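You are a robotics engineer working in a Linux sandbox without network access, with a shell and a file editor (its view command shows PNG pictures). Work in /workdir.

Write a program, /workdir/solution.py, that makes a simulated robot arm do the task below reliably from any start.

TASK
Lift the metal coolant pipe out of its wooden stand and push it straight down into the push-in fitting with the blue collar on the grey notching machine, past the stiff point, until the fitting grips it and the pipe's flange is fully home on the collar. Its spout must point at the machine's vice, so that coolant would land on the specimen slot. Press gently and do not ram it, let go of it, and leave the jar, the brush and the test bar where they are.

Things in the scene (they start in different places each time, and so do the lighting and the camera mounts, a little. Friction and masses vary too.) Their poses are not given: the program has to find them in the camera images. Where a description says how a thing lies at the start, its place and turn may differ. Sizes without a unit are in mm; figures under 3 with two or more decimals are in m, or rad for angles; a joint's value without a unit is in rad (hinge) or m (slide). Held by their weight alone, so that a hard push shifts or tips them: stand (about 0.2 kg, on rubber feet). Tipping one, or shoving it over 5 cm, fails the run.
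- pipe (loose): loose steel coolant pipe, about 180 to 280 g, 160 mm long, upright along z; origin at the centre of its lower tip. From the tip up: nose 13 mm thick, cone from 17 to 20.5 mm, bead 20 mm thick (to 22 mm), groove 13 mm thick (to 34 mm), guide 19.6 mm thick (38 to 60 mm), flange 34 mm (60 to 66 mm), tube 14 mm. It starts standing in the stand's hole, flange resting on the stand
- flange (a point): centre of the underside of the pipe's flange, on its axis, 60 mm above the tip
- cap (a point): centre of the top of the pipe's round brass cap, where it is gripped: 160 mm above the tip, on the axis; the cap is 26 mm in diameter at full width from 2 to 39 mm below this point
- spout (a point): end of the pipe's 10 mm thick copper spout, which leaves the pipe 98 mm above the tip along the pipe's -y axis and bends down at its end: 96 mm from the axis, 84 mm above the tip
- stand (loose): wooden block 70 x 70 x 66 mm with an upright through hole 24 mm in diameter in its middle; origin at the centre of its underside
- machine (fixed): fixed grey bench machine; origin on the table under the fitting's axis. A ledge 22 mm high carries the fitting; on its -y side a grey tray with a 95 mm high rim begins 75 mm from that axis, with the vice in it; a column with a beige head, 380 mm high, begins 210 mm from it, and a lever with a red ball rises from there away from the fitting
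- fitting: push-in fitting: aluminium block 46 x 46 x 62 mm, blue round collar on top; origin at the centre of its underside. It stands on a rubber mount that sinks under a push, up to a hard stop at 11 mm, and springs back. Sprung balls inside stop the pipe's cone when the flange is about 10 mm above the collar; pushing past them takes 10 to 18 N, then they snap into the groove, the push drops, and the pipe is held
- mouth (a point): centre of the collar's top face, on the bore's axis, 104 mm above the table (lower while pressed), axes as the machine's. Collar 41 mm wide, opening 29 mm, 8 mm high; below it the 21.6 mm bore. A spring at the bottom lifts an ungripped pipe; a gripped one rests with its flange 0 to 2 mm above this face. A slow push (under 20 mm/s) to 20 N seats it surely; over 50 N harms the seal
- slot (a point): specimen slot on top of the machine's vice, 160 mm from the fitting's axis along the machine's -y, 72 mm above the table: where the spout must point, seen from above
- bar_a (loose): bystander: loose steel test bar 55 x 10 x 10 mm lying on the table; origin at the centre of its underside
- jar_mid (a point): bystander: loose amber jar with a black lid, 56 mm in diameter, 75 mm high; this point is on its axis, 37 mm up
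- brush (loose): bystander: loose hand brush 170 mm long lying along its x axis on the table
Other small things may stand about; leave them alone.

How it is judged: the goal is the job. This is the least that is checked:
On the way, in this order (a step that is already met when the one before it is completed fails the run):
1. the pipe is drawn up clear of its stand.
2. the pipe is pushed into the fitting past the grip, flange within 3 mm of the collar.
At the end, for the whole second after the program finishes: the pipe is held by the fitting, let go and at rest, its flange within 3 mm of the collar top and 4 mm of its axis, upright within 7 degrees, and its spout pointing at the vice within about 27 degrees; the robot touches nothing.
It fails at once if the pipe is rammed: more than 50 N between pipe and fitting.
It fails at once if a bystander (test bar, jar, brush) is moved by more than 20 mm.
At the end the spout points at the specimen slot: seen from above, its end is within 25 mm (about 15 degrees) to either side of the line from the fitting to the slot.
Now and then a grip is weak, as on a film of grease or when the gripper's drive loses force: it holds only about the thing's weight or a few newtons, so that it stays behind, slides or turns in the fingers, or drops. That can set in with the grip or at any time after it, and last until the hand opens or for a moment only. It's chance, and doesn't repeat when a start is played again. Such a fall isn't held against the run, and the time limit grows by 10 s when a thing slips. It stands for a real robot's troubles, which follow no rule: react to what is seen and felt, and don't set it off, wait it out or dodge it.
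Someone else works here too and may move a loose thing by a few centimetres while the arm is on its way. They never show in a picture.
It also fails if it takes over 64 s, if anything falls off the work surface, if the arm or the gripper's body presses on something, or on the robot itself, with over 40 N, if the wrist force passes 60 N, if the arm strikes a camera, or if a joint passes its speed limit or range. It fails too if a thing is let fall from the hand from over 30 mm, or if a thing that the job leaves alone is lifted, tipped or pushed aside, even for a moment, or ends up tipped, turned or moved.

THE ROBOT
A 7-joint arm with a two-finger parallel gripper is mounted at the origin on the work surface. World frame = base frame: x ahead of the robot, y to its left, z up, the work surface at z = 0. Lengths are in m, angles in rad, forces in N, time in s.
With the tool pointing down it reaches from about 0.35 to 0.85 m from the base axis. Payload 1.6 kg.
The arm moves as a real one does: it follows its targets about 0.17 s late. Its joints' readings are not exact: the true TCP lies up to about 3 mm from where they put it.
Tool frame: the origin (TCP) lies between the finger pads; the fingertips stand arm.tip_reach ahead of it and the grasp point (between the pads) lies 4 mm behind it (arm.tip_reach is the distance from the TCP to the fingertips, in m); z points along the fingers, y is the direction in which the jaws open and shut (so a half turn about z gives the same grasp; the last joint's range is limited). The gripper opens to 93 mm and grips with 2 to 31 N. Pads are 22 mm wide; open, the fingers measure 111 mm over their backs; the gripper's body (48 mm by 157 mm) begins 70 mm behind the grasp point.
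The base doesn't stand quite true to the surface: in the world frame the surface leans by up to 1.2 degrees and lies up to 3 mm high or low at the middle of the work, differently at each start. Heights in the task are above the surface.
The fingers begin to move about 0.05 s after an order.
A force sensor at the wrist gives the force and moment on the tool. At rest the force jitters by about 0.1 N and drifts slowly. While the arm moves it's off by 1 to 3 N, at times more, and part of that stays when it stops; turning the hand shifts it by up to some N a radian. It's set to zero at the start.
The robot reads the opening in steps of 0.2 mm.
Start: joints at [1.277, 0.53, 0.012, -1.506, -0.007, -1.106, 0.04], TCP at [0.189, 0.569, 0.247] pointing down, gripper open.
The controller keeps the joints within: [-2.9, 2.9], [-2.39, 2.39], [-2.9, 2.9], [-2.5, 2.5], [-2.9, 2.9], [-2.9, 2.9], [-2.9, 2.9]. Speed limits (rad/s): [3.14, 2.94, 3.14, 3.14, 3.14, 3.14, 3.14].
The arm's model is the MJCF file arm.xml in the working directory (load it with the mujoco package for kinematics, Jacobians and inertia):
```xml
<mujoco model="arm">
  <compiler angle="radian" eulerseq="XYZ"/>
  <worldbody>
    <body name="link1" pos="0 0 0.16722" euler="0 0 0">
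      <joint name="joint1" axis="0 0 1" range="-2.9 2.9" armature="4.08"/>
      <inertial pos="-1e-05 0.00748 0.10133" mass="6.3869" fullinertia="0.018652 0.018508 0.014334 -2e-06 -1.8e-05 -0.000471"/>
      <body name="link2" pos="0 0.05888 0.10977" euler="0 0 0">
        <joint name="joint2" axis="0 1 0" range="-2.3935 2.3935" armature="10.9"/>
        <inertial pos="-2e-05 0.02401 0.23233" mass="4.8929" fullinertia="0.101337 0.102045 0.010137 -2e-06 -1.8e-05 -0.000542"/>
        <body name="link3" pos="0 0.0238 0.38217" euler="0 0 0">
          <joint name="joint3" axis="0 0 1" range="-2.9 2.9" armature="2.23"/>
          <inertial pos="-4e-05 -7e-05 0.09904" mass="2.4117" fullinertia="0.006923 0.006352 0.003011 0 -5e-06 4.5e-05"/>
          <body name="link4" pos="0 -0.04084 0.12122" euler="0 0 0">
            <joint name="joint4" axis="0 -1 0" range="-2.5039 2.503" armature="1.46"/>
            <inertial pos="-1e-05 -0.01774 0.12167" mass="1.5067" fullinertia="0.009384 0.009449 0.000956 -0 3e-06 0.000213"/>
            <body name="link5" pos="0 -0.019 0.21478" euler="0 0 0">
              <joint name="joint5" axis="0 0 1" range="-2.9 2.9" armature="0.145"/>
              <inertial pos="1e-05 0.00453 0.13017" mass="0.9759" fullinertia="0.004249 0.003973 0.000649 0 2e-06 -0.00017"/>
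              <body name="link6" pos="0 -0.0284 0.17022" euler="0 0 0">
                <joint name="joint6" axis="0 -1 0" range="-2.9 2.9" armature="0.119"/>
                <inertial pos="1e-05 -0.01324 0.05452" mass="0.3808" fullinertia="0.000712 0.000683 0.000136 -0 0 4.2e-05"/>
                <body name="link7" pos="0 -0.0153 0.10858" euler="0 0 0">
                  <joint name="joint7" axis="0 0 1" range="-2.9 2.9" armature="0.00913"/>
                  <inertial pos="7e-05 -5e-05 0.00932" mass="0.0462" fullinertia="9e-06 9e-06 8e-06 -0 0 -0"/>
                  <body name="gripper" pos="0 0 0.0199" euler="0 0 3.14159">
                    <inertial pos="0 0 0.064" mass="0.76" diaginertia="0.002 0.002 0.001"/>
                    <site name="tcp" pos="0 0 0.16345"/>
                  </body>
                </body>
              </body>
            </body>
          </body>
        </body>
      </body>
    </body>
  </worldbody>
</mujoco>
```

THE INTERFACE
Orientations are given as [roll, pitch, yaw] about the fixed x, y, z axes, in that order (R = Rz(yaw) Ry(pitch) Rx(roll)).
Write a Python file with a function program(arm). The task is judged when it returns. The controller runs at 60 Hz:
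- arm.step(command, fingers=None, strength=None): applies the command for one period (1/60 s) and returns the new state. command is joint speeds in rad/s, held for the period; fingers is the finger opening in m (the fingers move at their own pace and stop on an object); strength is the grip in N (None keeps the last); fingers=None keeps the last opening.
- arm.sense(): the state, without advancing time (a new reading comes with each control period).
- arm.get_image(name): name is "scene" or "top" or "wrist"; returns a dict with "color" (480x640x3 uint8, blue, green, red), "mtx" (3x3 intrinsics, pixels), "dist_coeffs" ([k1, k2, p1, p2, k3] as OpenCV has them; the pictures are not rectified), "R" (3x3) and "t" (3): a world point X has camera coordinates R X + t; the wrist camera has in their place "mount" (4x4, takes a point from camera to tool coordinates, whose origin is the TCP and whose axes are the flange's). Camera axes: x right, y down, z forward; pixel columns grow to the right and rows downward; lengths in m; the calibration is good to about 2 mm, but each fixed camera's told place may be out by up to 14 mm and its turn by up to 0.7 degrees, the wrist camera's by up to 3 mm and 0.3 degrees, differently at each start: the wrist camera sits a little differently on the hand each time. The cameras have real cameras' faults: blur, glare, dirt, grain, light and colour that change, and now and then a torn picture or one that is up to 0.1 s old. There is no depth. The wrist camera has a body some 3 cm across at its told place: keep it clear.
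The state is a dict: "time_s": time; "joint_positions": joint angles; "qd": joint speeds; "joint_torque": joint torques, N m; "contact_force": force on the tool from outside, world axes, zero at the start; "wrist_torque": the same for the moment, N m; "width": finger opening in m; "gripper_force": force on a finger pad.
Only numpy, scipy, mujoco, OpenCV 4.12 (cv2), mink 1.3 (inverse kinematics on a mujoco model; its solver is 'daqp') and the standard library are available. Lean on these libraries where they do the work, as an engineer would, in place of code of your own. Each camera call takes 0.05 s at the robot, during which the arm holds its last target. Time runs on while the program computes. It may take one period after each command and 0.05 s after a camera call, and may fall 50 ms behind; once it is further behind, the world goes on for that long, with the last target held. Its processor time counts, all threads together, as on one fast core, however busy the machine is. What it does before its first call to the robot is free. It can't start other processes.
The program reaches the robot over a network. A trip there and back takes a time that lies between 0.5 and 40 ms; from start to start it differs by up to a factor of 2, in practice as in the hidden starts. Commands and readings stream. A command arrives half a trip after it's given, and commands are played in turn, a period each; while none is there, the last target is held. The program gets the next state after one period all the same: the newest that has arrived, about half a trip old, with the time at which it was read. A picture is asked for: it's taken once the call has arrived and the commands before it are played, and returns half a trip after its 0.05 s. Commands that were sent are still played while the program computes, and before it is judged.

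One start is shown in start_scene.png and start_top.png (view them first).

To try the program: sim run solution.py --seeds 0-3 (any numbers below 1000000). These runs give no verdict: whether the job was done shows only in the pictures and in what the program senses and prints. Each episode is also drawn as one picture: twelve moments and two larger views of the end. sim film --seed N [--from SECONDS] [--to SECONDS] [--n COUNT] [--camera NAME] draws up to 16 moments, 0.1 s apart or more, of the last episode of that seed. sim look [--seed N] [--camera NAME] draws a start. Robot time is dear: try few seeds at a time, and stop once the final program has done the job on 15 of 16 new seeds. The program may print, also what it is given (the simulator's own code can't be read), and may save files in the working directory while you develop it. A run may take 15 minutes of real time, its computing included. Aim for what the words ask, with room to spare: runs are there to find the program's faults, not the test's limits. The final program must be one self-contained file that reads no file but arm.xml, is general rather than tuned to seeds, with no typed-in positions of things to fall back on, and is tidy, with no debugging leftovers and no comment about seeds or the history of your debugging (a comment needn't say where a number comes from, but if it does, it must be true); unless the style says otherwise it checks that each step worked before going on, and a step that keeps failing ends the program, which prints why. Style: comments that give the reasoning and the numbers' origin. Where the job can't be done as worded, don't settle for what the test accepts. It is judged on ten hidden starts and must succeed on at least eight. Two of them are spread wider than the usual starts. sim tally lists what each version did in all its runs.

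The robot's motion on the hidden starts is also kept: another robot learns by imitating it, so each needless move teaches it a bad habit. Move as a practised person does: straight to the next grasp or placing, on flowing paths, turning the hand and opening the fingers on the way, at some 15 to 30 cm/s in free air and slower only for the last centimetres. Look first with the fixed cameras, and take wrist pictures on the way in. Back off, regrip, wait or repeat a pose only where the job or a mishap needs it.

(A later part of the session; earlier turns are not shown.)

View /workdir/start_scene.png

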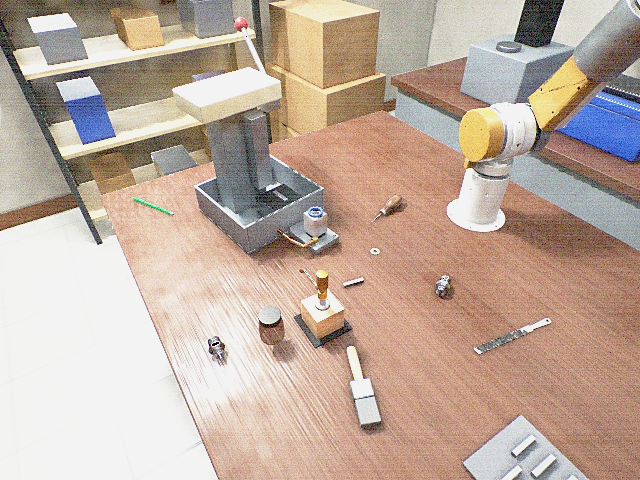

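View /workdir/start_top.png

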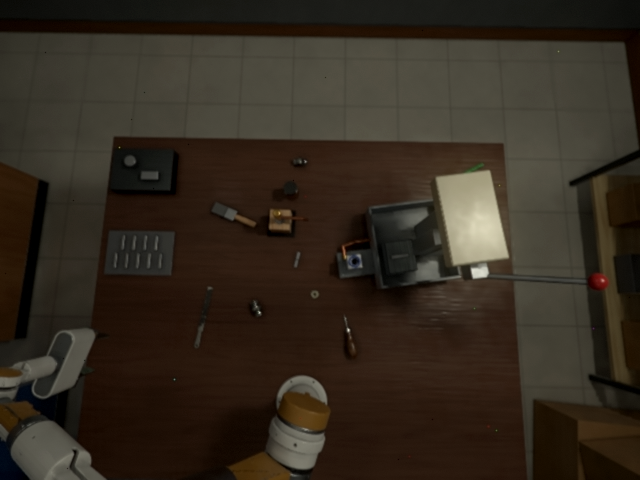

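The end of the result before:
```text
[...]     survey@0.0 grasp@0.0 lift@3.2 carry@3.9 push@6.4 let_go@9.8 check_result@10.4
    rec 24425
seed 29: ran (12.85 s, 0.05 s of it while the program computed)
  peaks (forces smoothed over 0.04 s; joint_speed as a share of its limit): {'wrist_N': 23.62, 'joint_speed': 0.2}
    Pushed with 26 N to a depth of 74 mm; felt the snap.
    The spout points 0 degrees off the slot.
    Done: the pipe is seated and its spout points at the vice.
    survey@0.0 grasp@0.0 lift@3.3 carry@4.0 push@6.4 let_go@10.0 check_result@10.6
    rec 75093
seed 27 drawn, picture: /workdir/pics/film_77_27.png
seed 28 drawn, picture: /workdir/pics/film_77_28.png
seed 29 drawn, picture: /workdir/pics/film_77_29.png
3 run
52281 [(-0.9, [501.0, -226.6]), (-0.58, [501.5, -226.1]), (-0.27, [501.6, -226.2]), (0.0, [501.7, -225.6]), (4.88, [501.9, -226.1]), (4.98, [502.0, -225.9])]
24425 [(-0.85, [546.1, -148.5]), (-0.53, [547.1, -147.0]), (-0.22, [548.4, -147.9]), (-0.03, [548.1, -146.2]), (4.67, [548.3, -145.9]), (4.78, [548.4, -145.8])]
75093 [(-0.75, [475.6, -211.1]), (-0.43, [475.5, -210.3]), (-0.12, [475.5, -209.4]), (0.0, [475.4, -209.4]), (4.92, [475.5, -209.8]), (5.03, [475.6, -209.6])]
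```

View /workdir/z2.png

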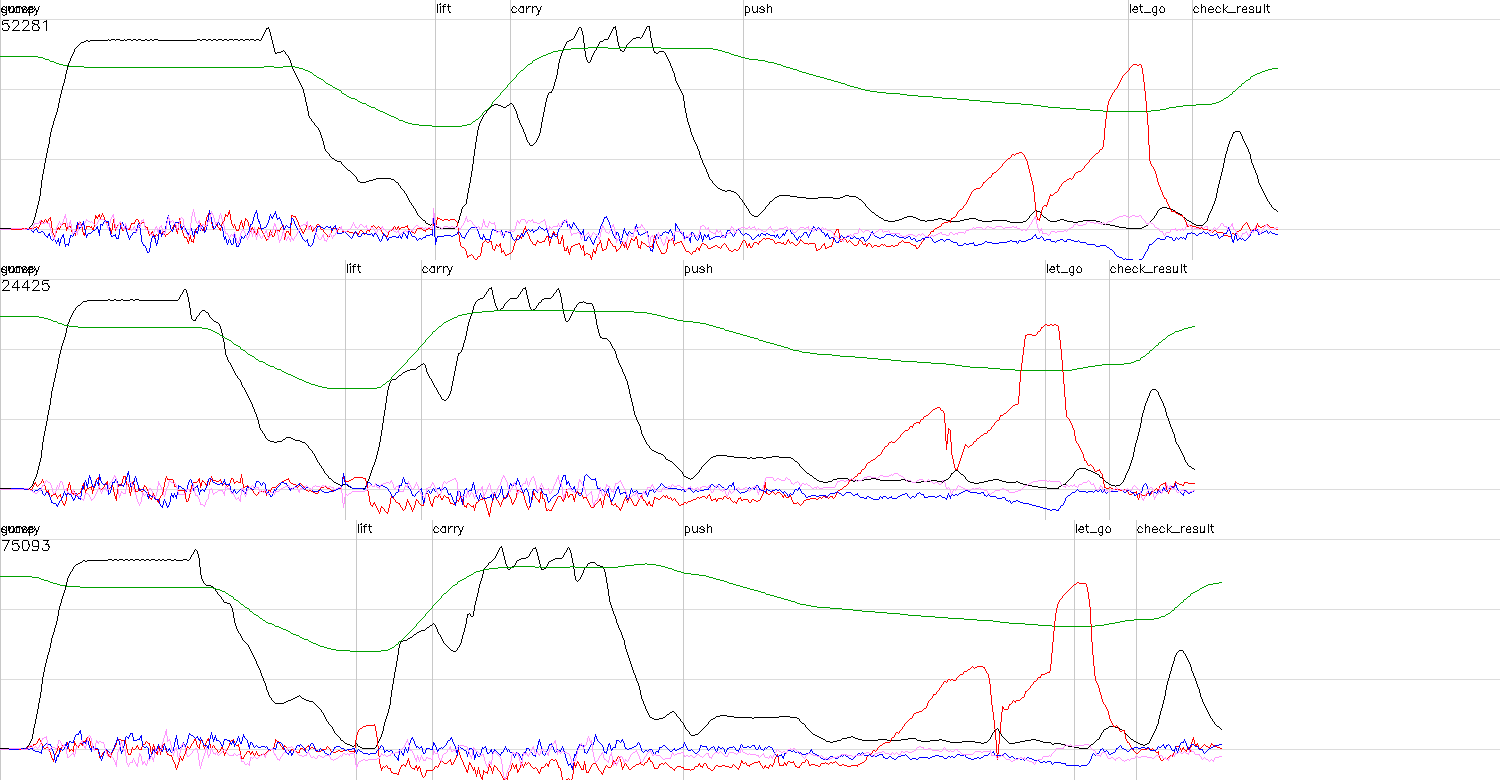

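```bash
cd /workdir && md5sum solution.py; sim run solution.py --seeds 200-205 | grep -v "^  printed" | tee f1.txt
```

```text
28b5bbfb869f11f0b46189ffafda13e9  solution.py
seed 200: ran (13.52 s, 0.12 s of it while the program computed)
  peaks (forces smoothed over 0.04 s; joint_speed as a share of its limit): {'wrist_N': 22.7, 'joint_speed': 0.3}
    Mishap: the grip is weak; the pipe's place is now: stand.
    Pushed with 24 N to a depth of 70 mm; felt the snap.
    The spout points 0 degrees off the slot.
    Done: the pipe is seated and its spout points at the vice.
seed 201: ran (12.27 s, 0.12 s of it while the program computed)
  peaks (forces smoothed over 0.04 s; joint_speed as a share of its limit): {'wrist_N': 26.24, 'joint_speed': 0.23}
    Pushed with 28 N to a depth of 71 mm; felt the snap.
    The spout points 0 degrees off the slot.
    Done: the pipe is seated and its spout points at the vice.
seed 202: ran (12.65 s, 0.16 s of it while the program computed)
  peaks (forces smoothed over 0.04 s; joint_speed as a share of its limit): {'wrist_N': 26.8, 'joint_speed': 0.2}
    Pushed with 29 N to a depth of 75 mm; felt the snap.
    The spout points 0 degrees off the slot.
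    Done: the pipe is seated and its spout points at the vice.
seed 203: ran (12.65 s, 0.14 s of it while the program computed)
  peaks (forces smoothed over 0.04 s; joint_speed as a share of its limit): {'wrist_N': 24.54, 'joint_speed': 0.3}
    Pushed with 25 N to a depth of 72 mm; felt the snap.
    The spout points 0 degrees off the slot.
    Done: the pipe is seated and its spout points at the vice.
seed 204: ran (14.14 s, 0.13 s of it while the program computed)
  peaks (forces smoothed over 0.04 s; joint_speed as a share of its limit): {'wrist_N': 24.26, 'joint_speed': 0.36}
    Mishap: the grip is weak; the pipe's place is now: stand.
    Pushed with 26 N to a depth of 77 mm; felt the snap.
    The spout points 1 degrees off the slot.
    Done: the pipe is seated and its spout points at the vice.
seed 205: ran (12.87 s, 0.05 s of it while the program computed)
  peaks (forces smoothed over 0.04 s; joint_speed as a share of its limit): {'wrist_N': 23.32, 'joint_speed': 0.29}
    Pushed with 25 N to a depth of 73 mm; felt the snap.
    The spout points 2 degrees off the slot.
    Done: the pipe is seated and its spout points at the vice.
seed 200 drawn, picture: /workdir/pics/film_83_200.png
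seed 201 drawn, picture: /workdir/pics/film_83_201.png
seed 202 drawn, picture: /workdir/pics/film_83_202.png
seed 203 drawn, picture: /workdir/pics/film_83_203.png
seed 204 drawn, picture: /workdir/pics/film_83_204.png
seed 205 drawn, picture: /workdir/pics/film_83_205.png
6 run
```

```bash
cd /workdir && sim film --seed 200 --from 2.9 --to 5.2 --n 8 --camera wrist; sim film --seed 204 --from 3.1 --to 5.4 --n 8 --camera wrist; python - <<'E'
import cv2,glob,os,numpy as np
f=[max(glob.glob(f'pics/part_*_{s}.png'),key=os.path.getmtime) for s in (200,204)]
cv2.imwrite('z1.png',cv2.resize(np.vstack([cv2.imread(x) for x in f]),None,fx=1.4,fy=1.4))
E
```

View /workdir/z1.png

```text
picture: /workdir/pics/part_2_200.png
picture: /workdir/pics/part_3_204.png
```

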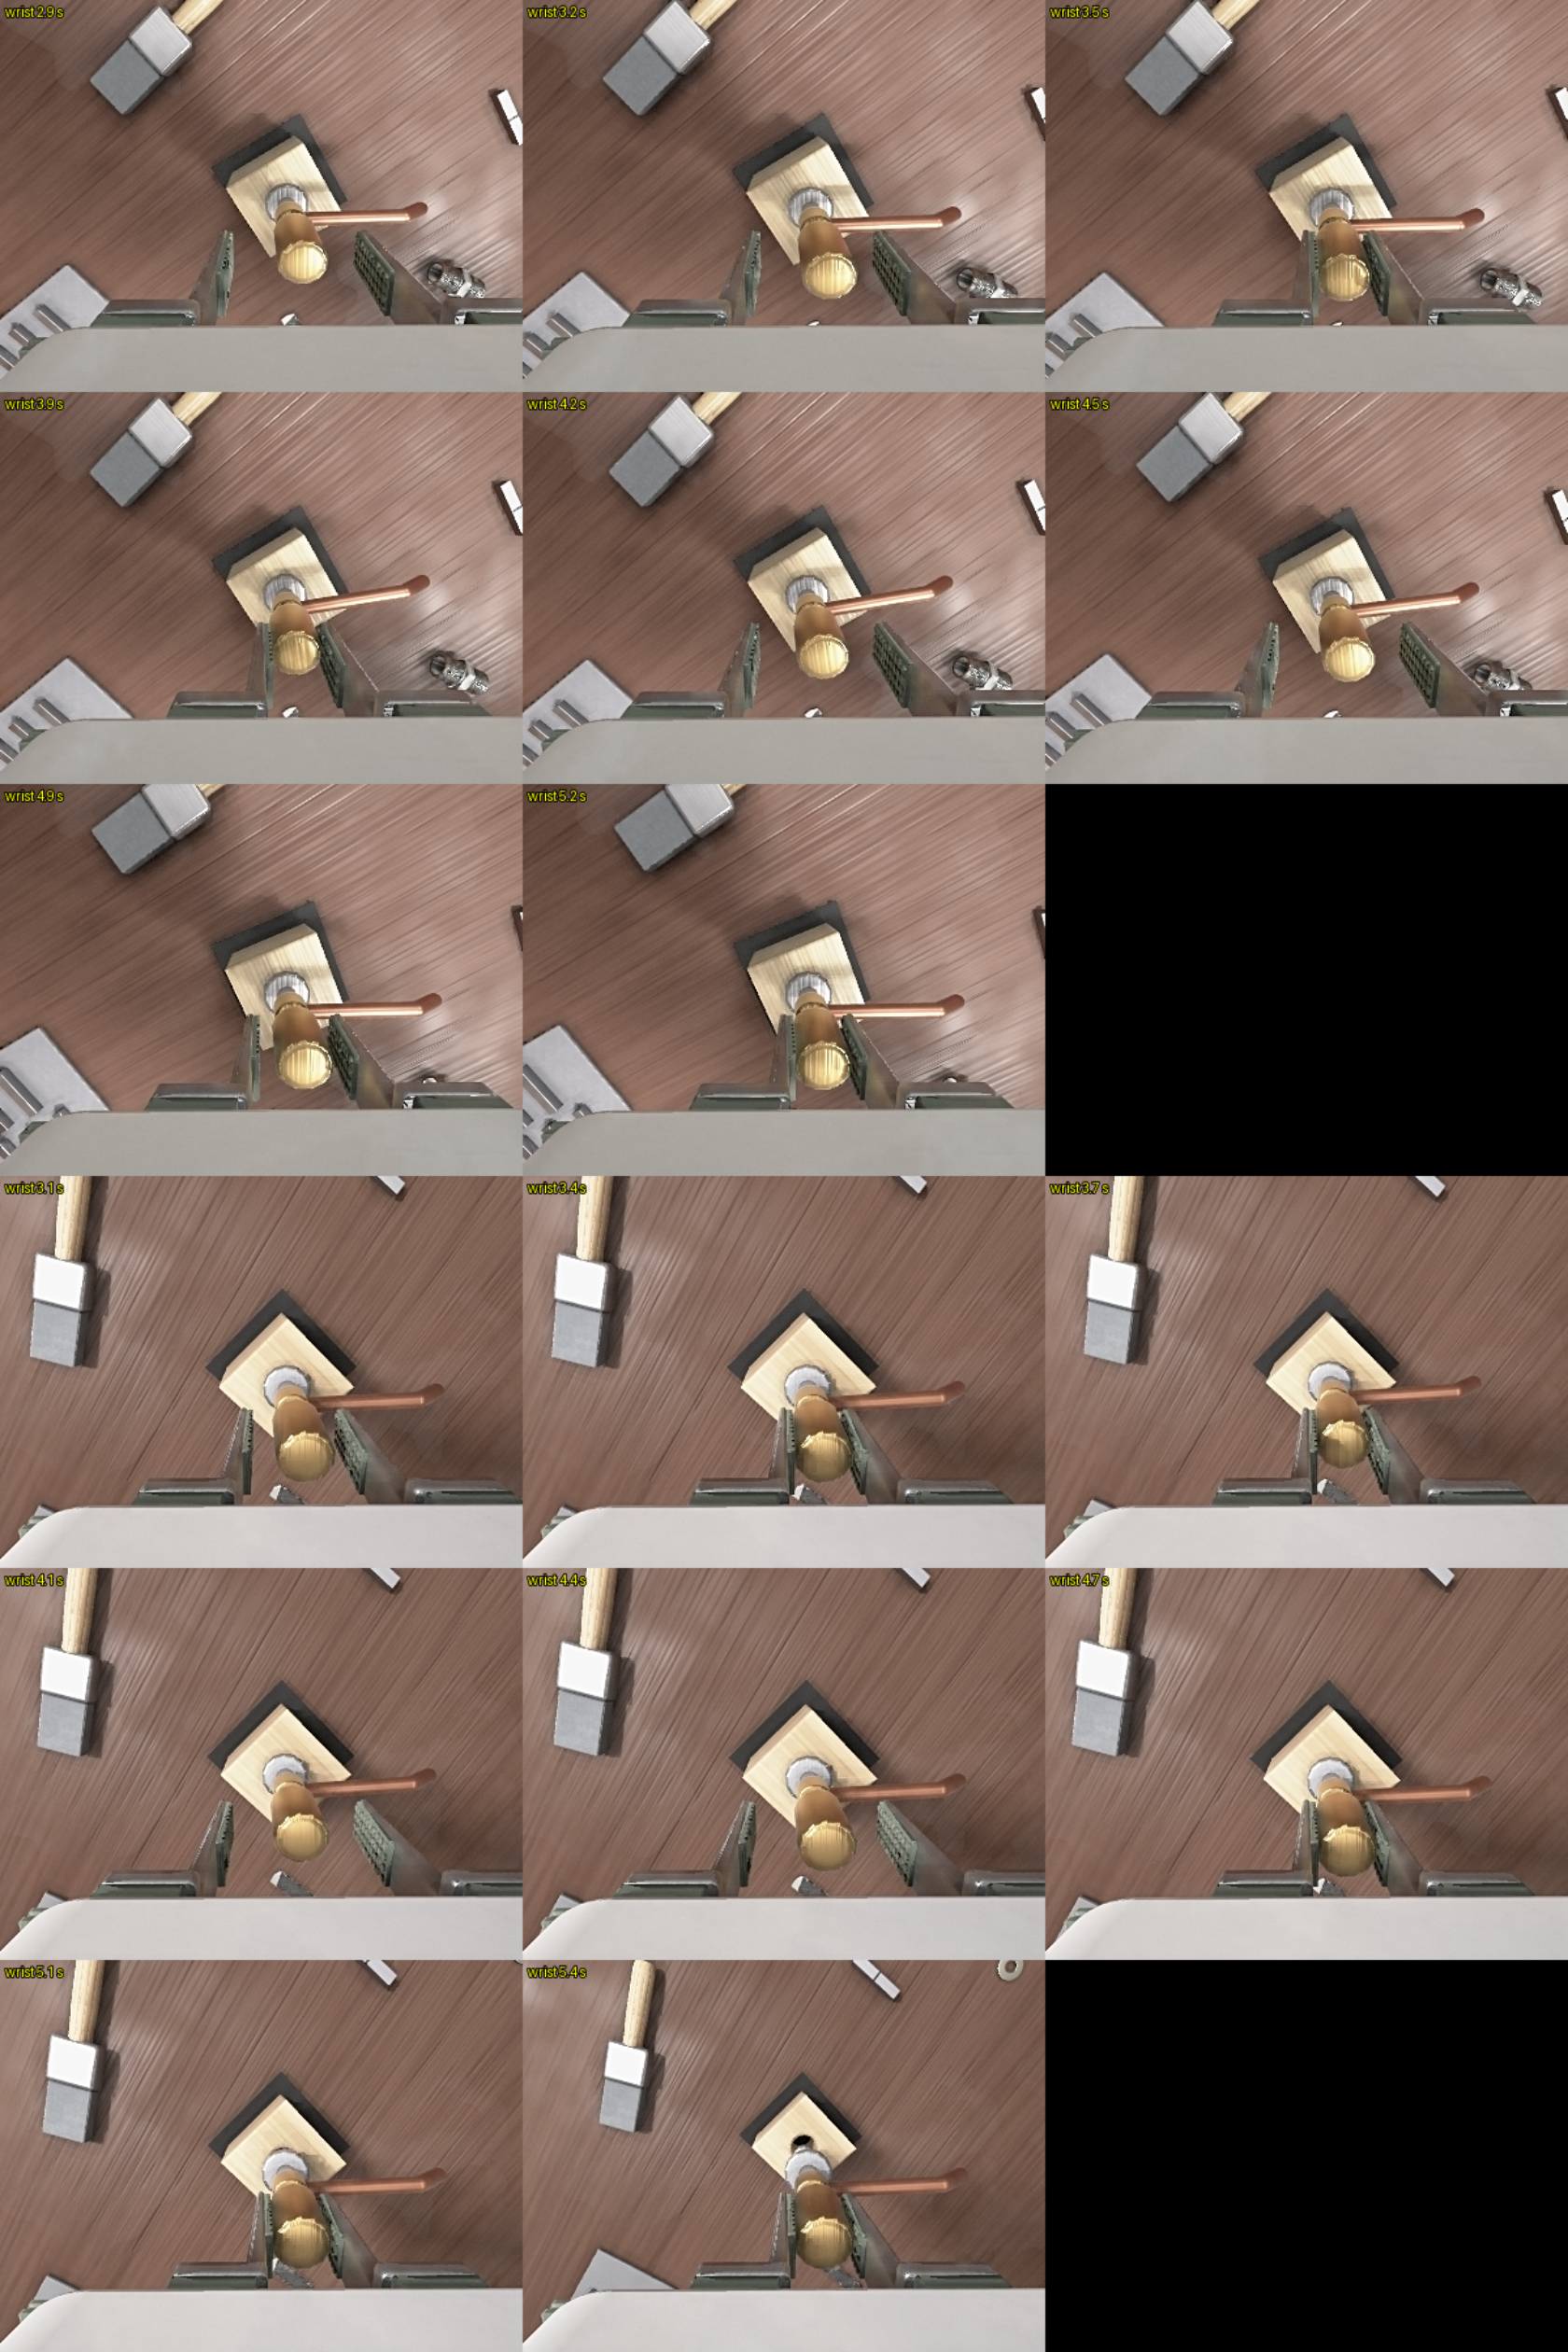

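```bash
cd /workdir && sim run solution.py --seeds 206-210 | grep -v "^  printed" | tee f2.txt
```

```text
seed 206: ran (13.23 s, 0.08 s of it while the program computed)
  peaks (forces smoothed over 0.04 s; joint_speed as a share of its limit): {'wrist_N': 24.28, 'joint_speed': 0.19}
    Pushed with 26 N to a depth of 74 mm; felt the snap.
    The spout points 0 degrees off the slot.
    Done: the pipe is seated and its spout points at the vice.
seed 207: ran (12.57 s, 0.12 s of it while the program computed)
  peaks (forces smoothed over 0.04 s; joint_speed as a share of its limit): {'wrist_N': 21.51, 'joint_speed': 0.32}
    Pushed with 24 N to a depth of 77 mm; felt the snap.
    The spout points 0 degrees off the slot.
    Done: the pipe is seated and its spout points at the vice.
seed 208: ran (12.32 s, 0.12 s of it while the program computed)
  peaks (forces smoothed over 0.04 s; joint_speed as a share of its limit): {'wrist_N': 23.18, 'joint_speed': 0.15}
    Pushed with 25 N to a depth of 73 mm; felt the snap.
    The spout points 0 degrees off the slot.
    Done: the pipe is seated and its spout points at the vice.
seed 209: ran (12.86 s, 0.1 s of it while the program computed)
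  peaks (forces smoothed over 0.04 s; joint_speed as a share of its limit): {'wrist_N': 20.31, 'joint_speed': 0.16}
    Pushed with 23 N to a depth of 75 mm; felt the snap.
    The spout points 0 degrees off the slot.
    Done: the pipe is seated and its spout points at the vice.
seed 210: ran (12.49 s, 0.17 s of it while the program computed)
  peaks (forces smoothed over 0.04 s; joint_speed as a share of its limit): {'wrist_N': 22.71, 'joint_speed': 0.17}
    Pushed with 24 N to a depth of 73 mm; felt the snap.
    The spout points 0 degrees off the slot.
    Done: the pipe is seated and its spout points at the vice.
seed 206 drawn, picture: /workdir/pics/film_88_206.png
seed 207 drawn, picture: /workdir/pics/film_88_207.png
seed 208 drawn, picture: /workdir/pics/film_88_208.png
seed 209 drawn, picture: /workdir/pics/film_88_209.png
seed 210 drawn, picture: /workdir/pics/film_88_210.png
5 run
```

```bash
cd /workdir && sim run solution.py --seeds 211-215 | grep -v "^  printed" | tee f3.txt; sim tally | tail -4; md5sum solution.py; python - <<'E'
import cv2,glob,os,numpy as np
A=[]
for s in range(200,216):
    im=cv2.imread(max(glob.glob(f'pics/film_*_{s}.png'),key=os.path.getmtime))[675:,:600]
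    im=cv2.resize(im,(480,360)); cv2.putText(im,str(s),(400,25),0,0.8,(0,255,255),2); A.append(im)
cv2.imwrite('z1.png',np.vstack([np.hstack(A[i:i+4]) for i in range(0,16,4)]))
E
```

View /workdir/z1.png

```text
seed 211: ran (12.45 s, 0.17 s of it while the program computed)
  peaks (forces smoothed over 0.04 s; joint_speed as a share of its limit): {'wrist_N': 23.36, 'joint_speed': 0.42}
    Pushed with 25 N to a depth of 75 mm; felt the snap.
    The spout points 2 degrees off the slot.
    Done: the pipe is seated and its spout points at the vice.
seed 212: ran (11.91 s, 0.2 s of it while the program computed)
  peaks (forces smoothed over 0.04 s; joint_speed as a share of its limit): {'wrist_N': 22.8, 'joint_speed': 0.2}
    Pushed with 24 N to a depth of 69 mm; felt the snap.
    The spout points 2 degrees off the slot.
    Done: the pipe is seated and its spout points at the vice.
seed 213: ran (11.72 s, 0.14 s of it while the program computed)
  peaks (forces smoothed over 0.04 s; joint_speed as a share of its limit): {'wrist_N': 20.52, 'joint_speed': 0.26}
    Pushed with 22 N to a depth of 69 mm; felt the snap.
    The spout points 0 degrees off the slot.
    Done: the pipe is seated and its spout points at the vice.
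seed 214: ran (15.04 s, 0.12 s of it while the program computed)
  peaks (forces smoothed over 0.04 s; joint_speed as a share of its limit): {'wrist_N': 23.29, 'joint_speed': 0.37}
    Mishap: the grip is weak; the pipe's place is now: stand.
    Pushed with 25 N to a depth of 75 mm; felt the snap.
    The spout points 0 degrees off the slot.
    Done: the pipe is seated and its spout points at the vice.
seed 215: ran (12.72 s, 0.07 s of it while the program computed)
  peaks (forces smoothed over 0.04 s; joint_speed as a share of its limit): {'wrist_N': 23.42, 'joint_speed': 0.32}
    Pushed with 25 N to a depth of 76 mm; felt the snap.
    The spout points 6 degrees off the slot.
    Done: the pipe is seated and its spout points at the vice.
seed 211 drawn, picture: /workdir/pics/film_93_211.png
seed 212 drawn, picture: /workdir/pics/film_93_212.png
seed 213 drawn, picture: /workdir/pics/film_93_213.png
seed 214 drawn, picture: /workdir/pics/film_93_214.png
seed 215 drawn, picture: /workdir/pics/film_93_215.png
5 run
version 21, solution.py: 10 runs, on seeds 100-109; peak wrist force 26 N, highest fall 0 mm, largest shift of a thing to be left alone 0 mm
version 22, dev.py: 1 runs, on seeds 107; peak wrist force 23 N, highest fall 0 mm, largest shift of a thing to be left alone 0 mm
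version 23, dev.py: 3 runs, on seeds 27-29; peak wrist force 24 N, highest fall 0 mm, largest shift of a thing to be left alone 0 mm
version 24, solution.py as it stands: 16 runs, on seeds 200-215; peak wrist force 27 N, highest fall 0 mm, largest shift of a thing to be left alone 0 mm
28b5bbfb869f11f0b46189ffafda13e9  solution.py
```

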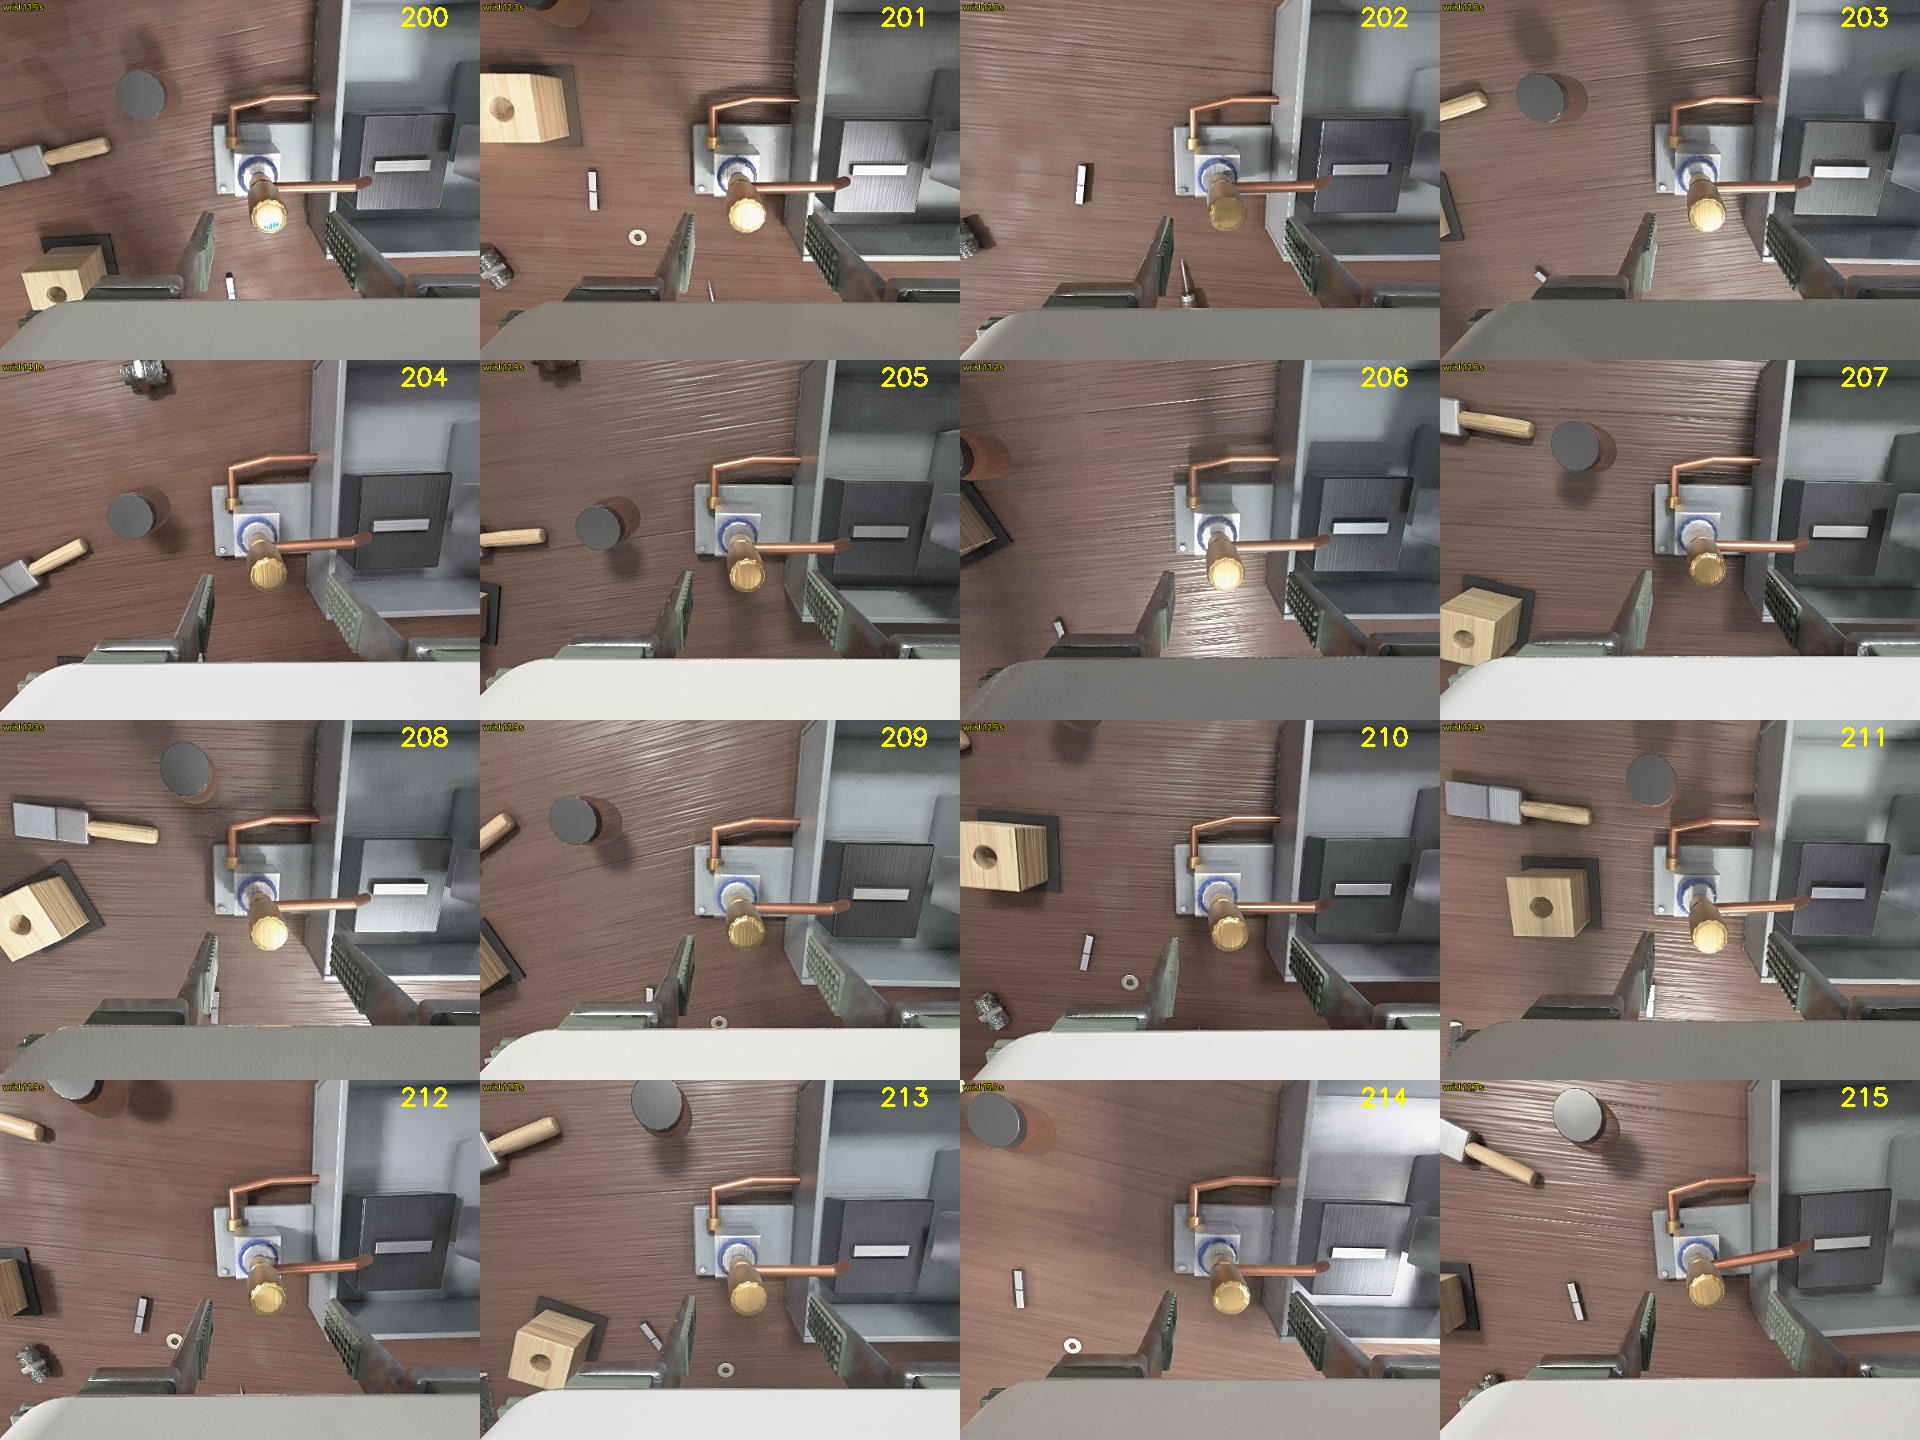

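```bash
cd /workdir && grep -n -i -E "seed|debug|pickle|open\(|imwrite|todo" solution.py; grep -n "xml" solution.py; grep -h "ran (" f1.txt f2.txt f3.txt | awk '{print $4}' | tr -d '(' | sort -n | sed -n '1p;$p'; grep -c Done f1.txt f2.txt f3.txt
```

```text
552:        model = mujoco.MjModel.from_xml_path("arm.xml")
11.72
15.04
f1.txt:6
f2.txt:5
f3.txt:5
```

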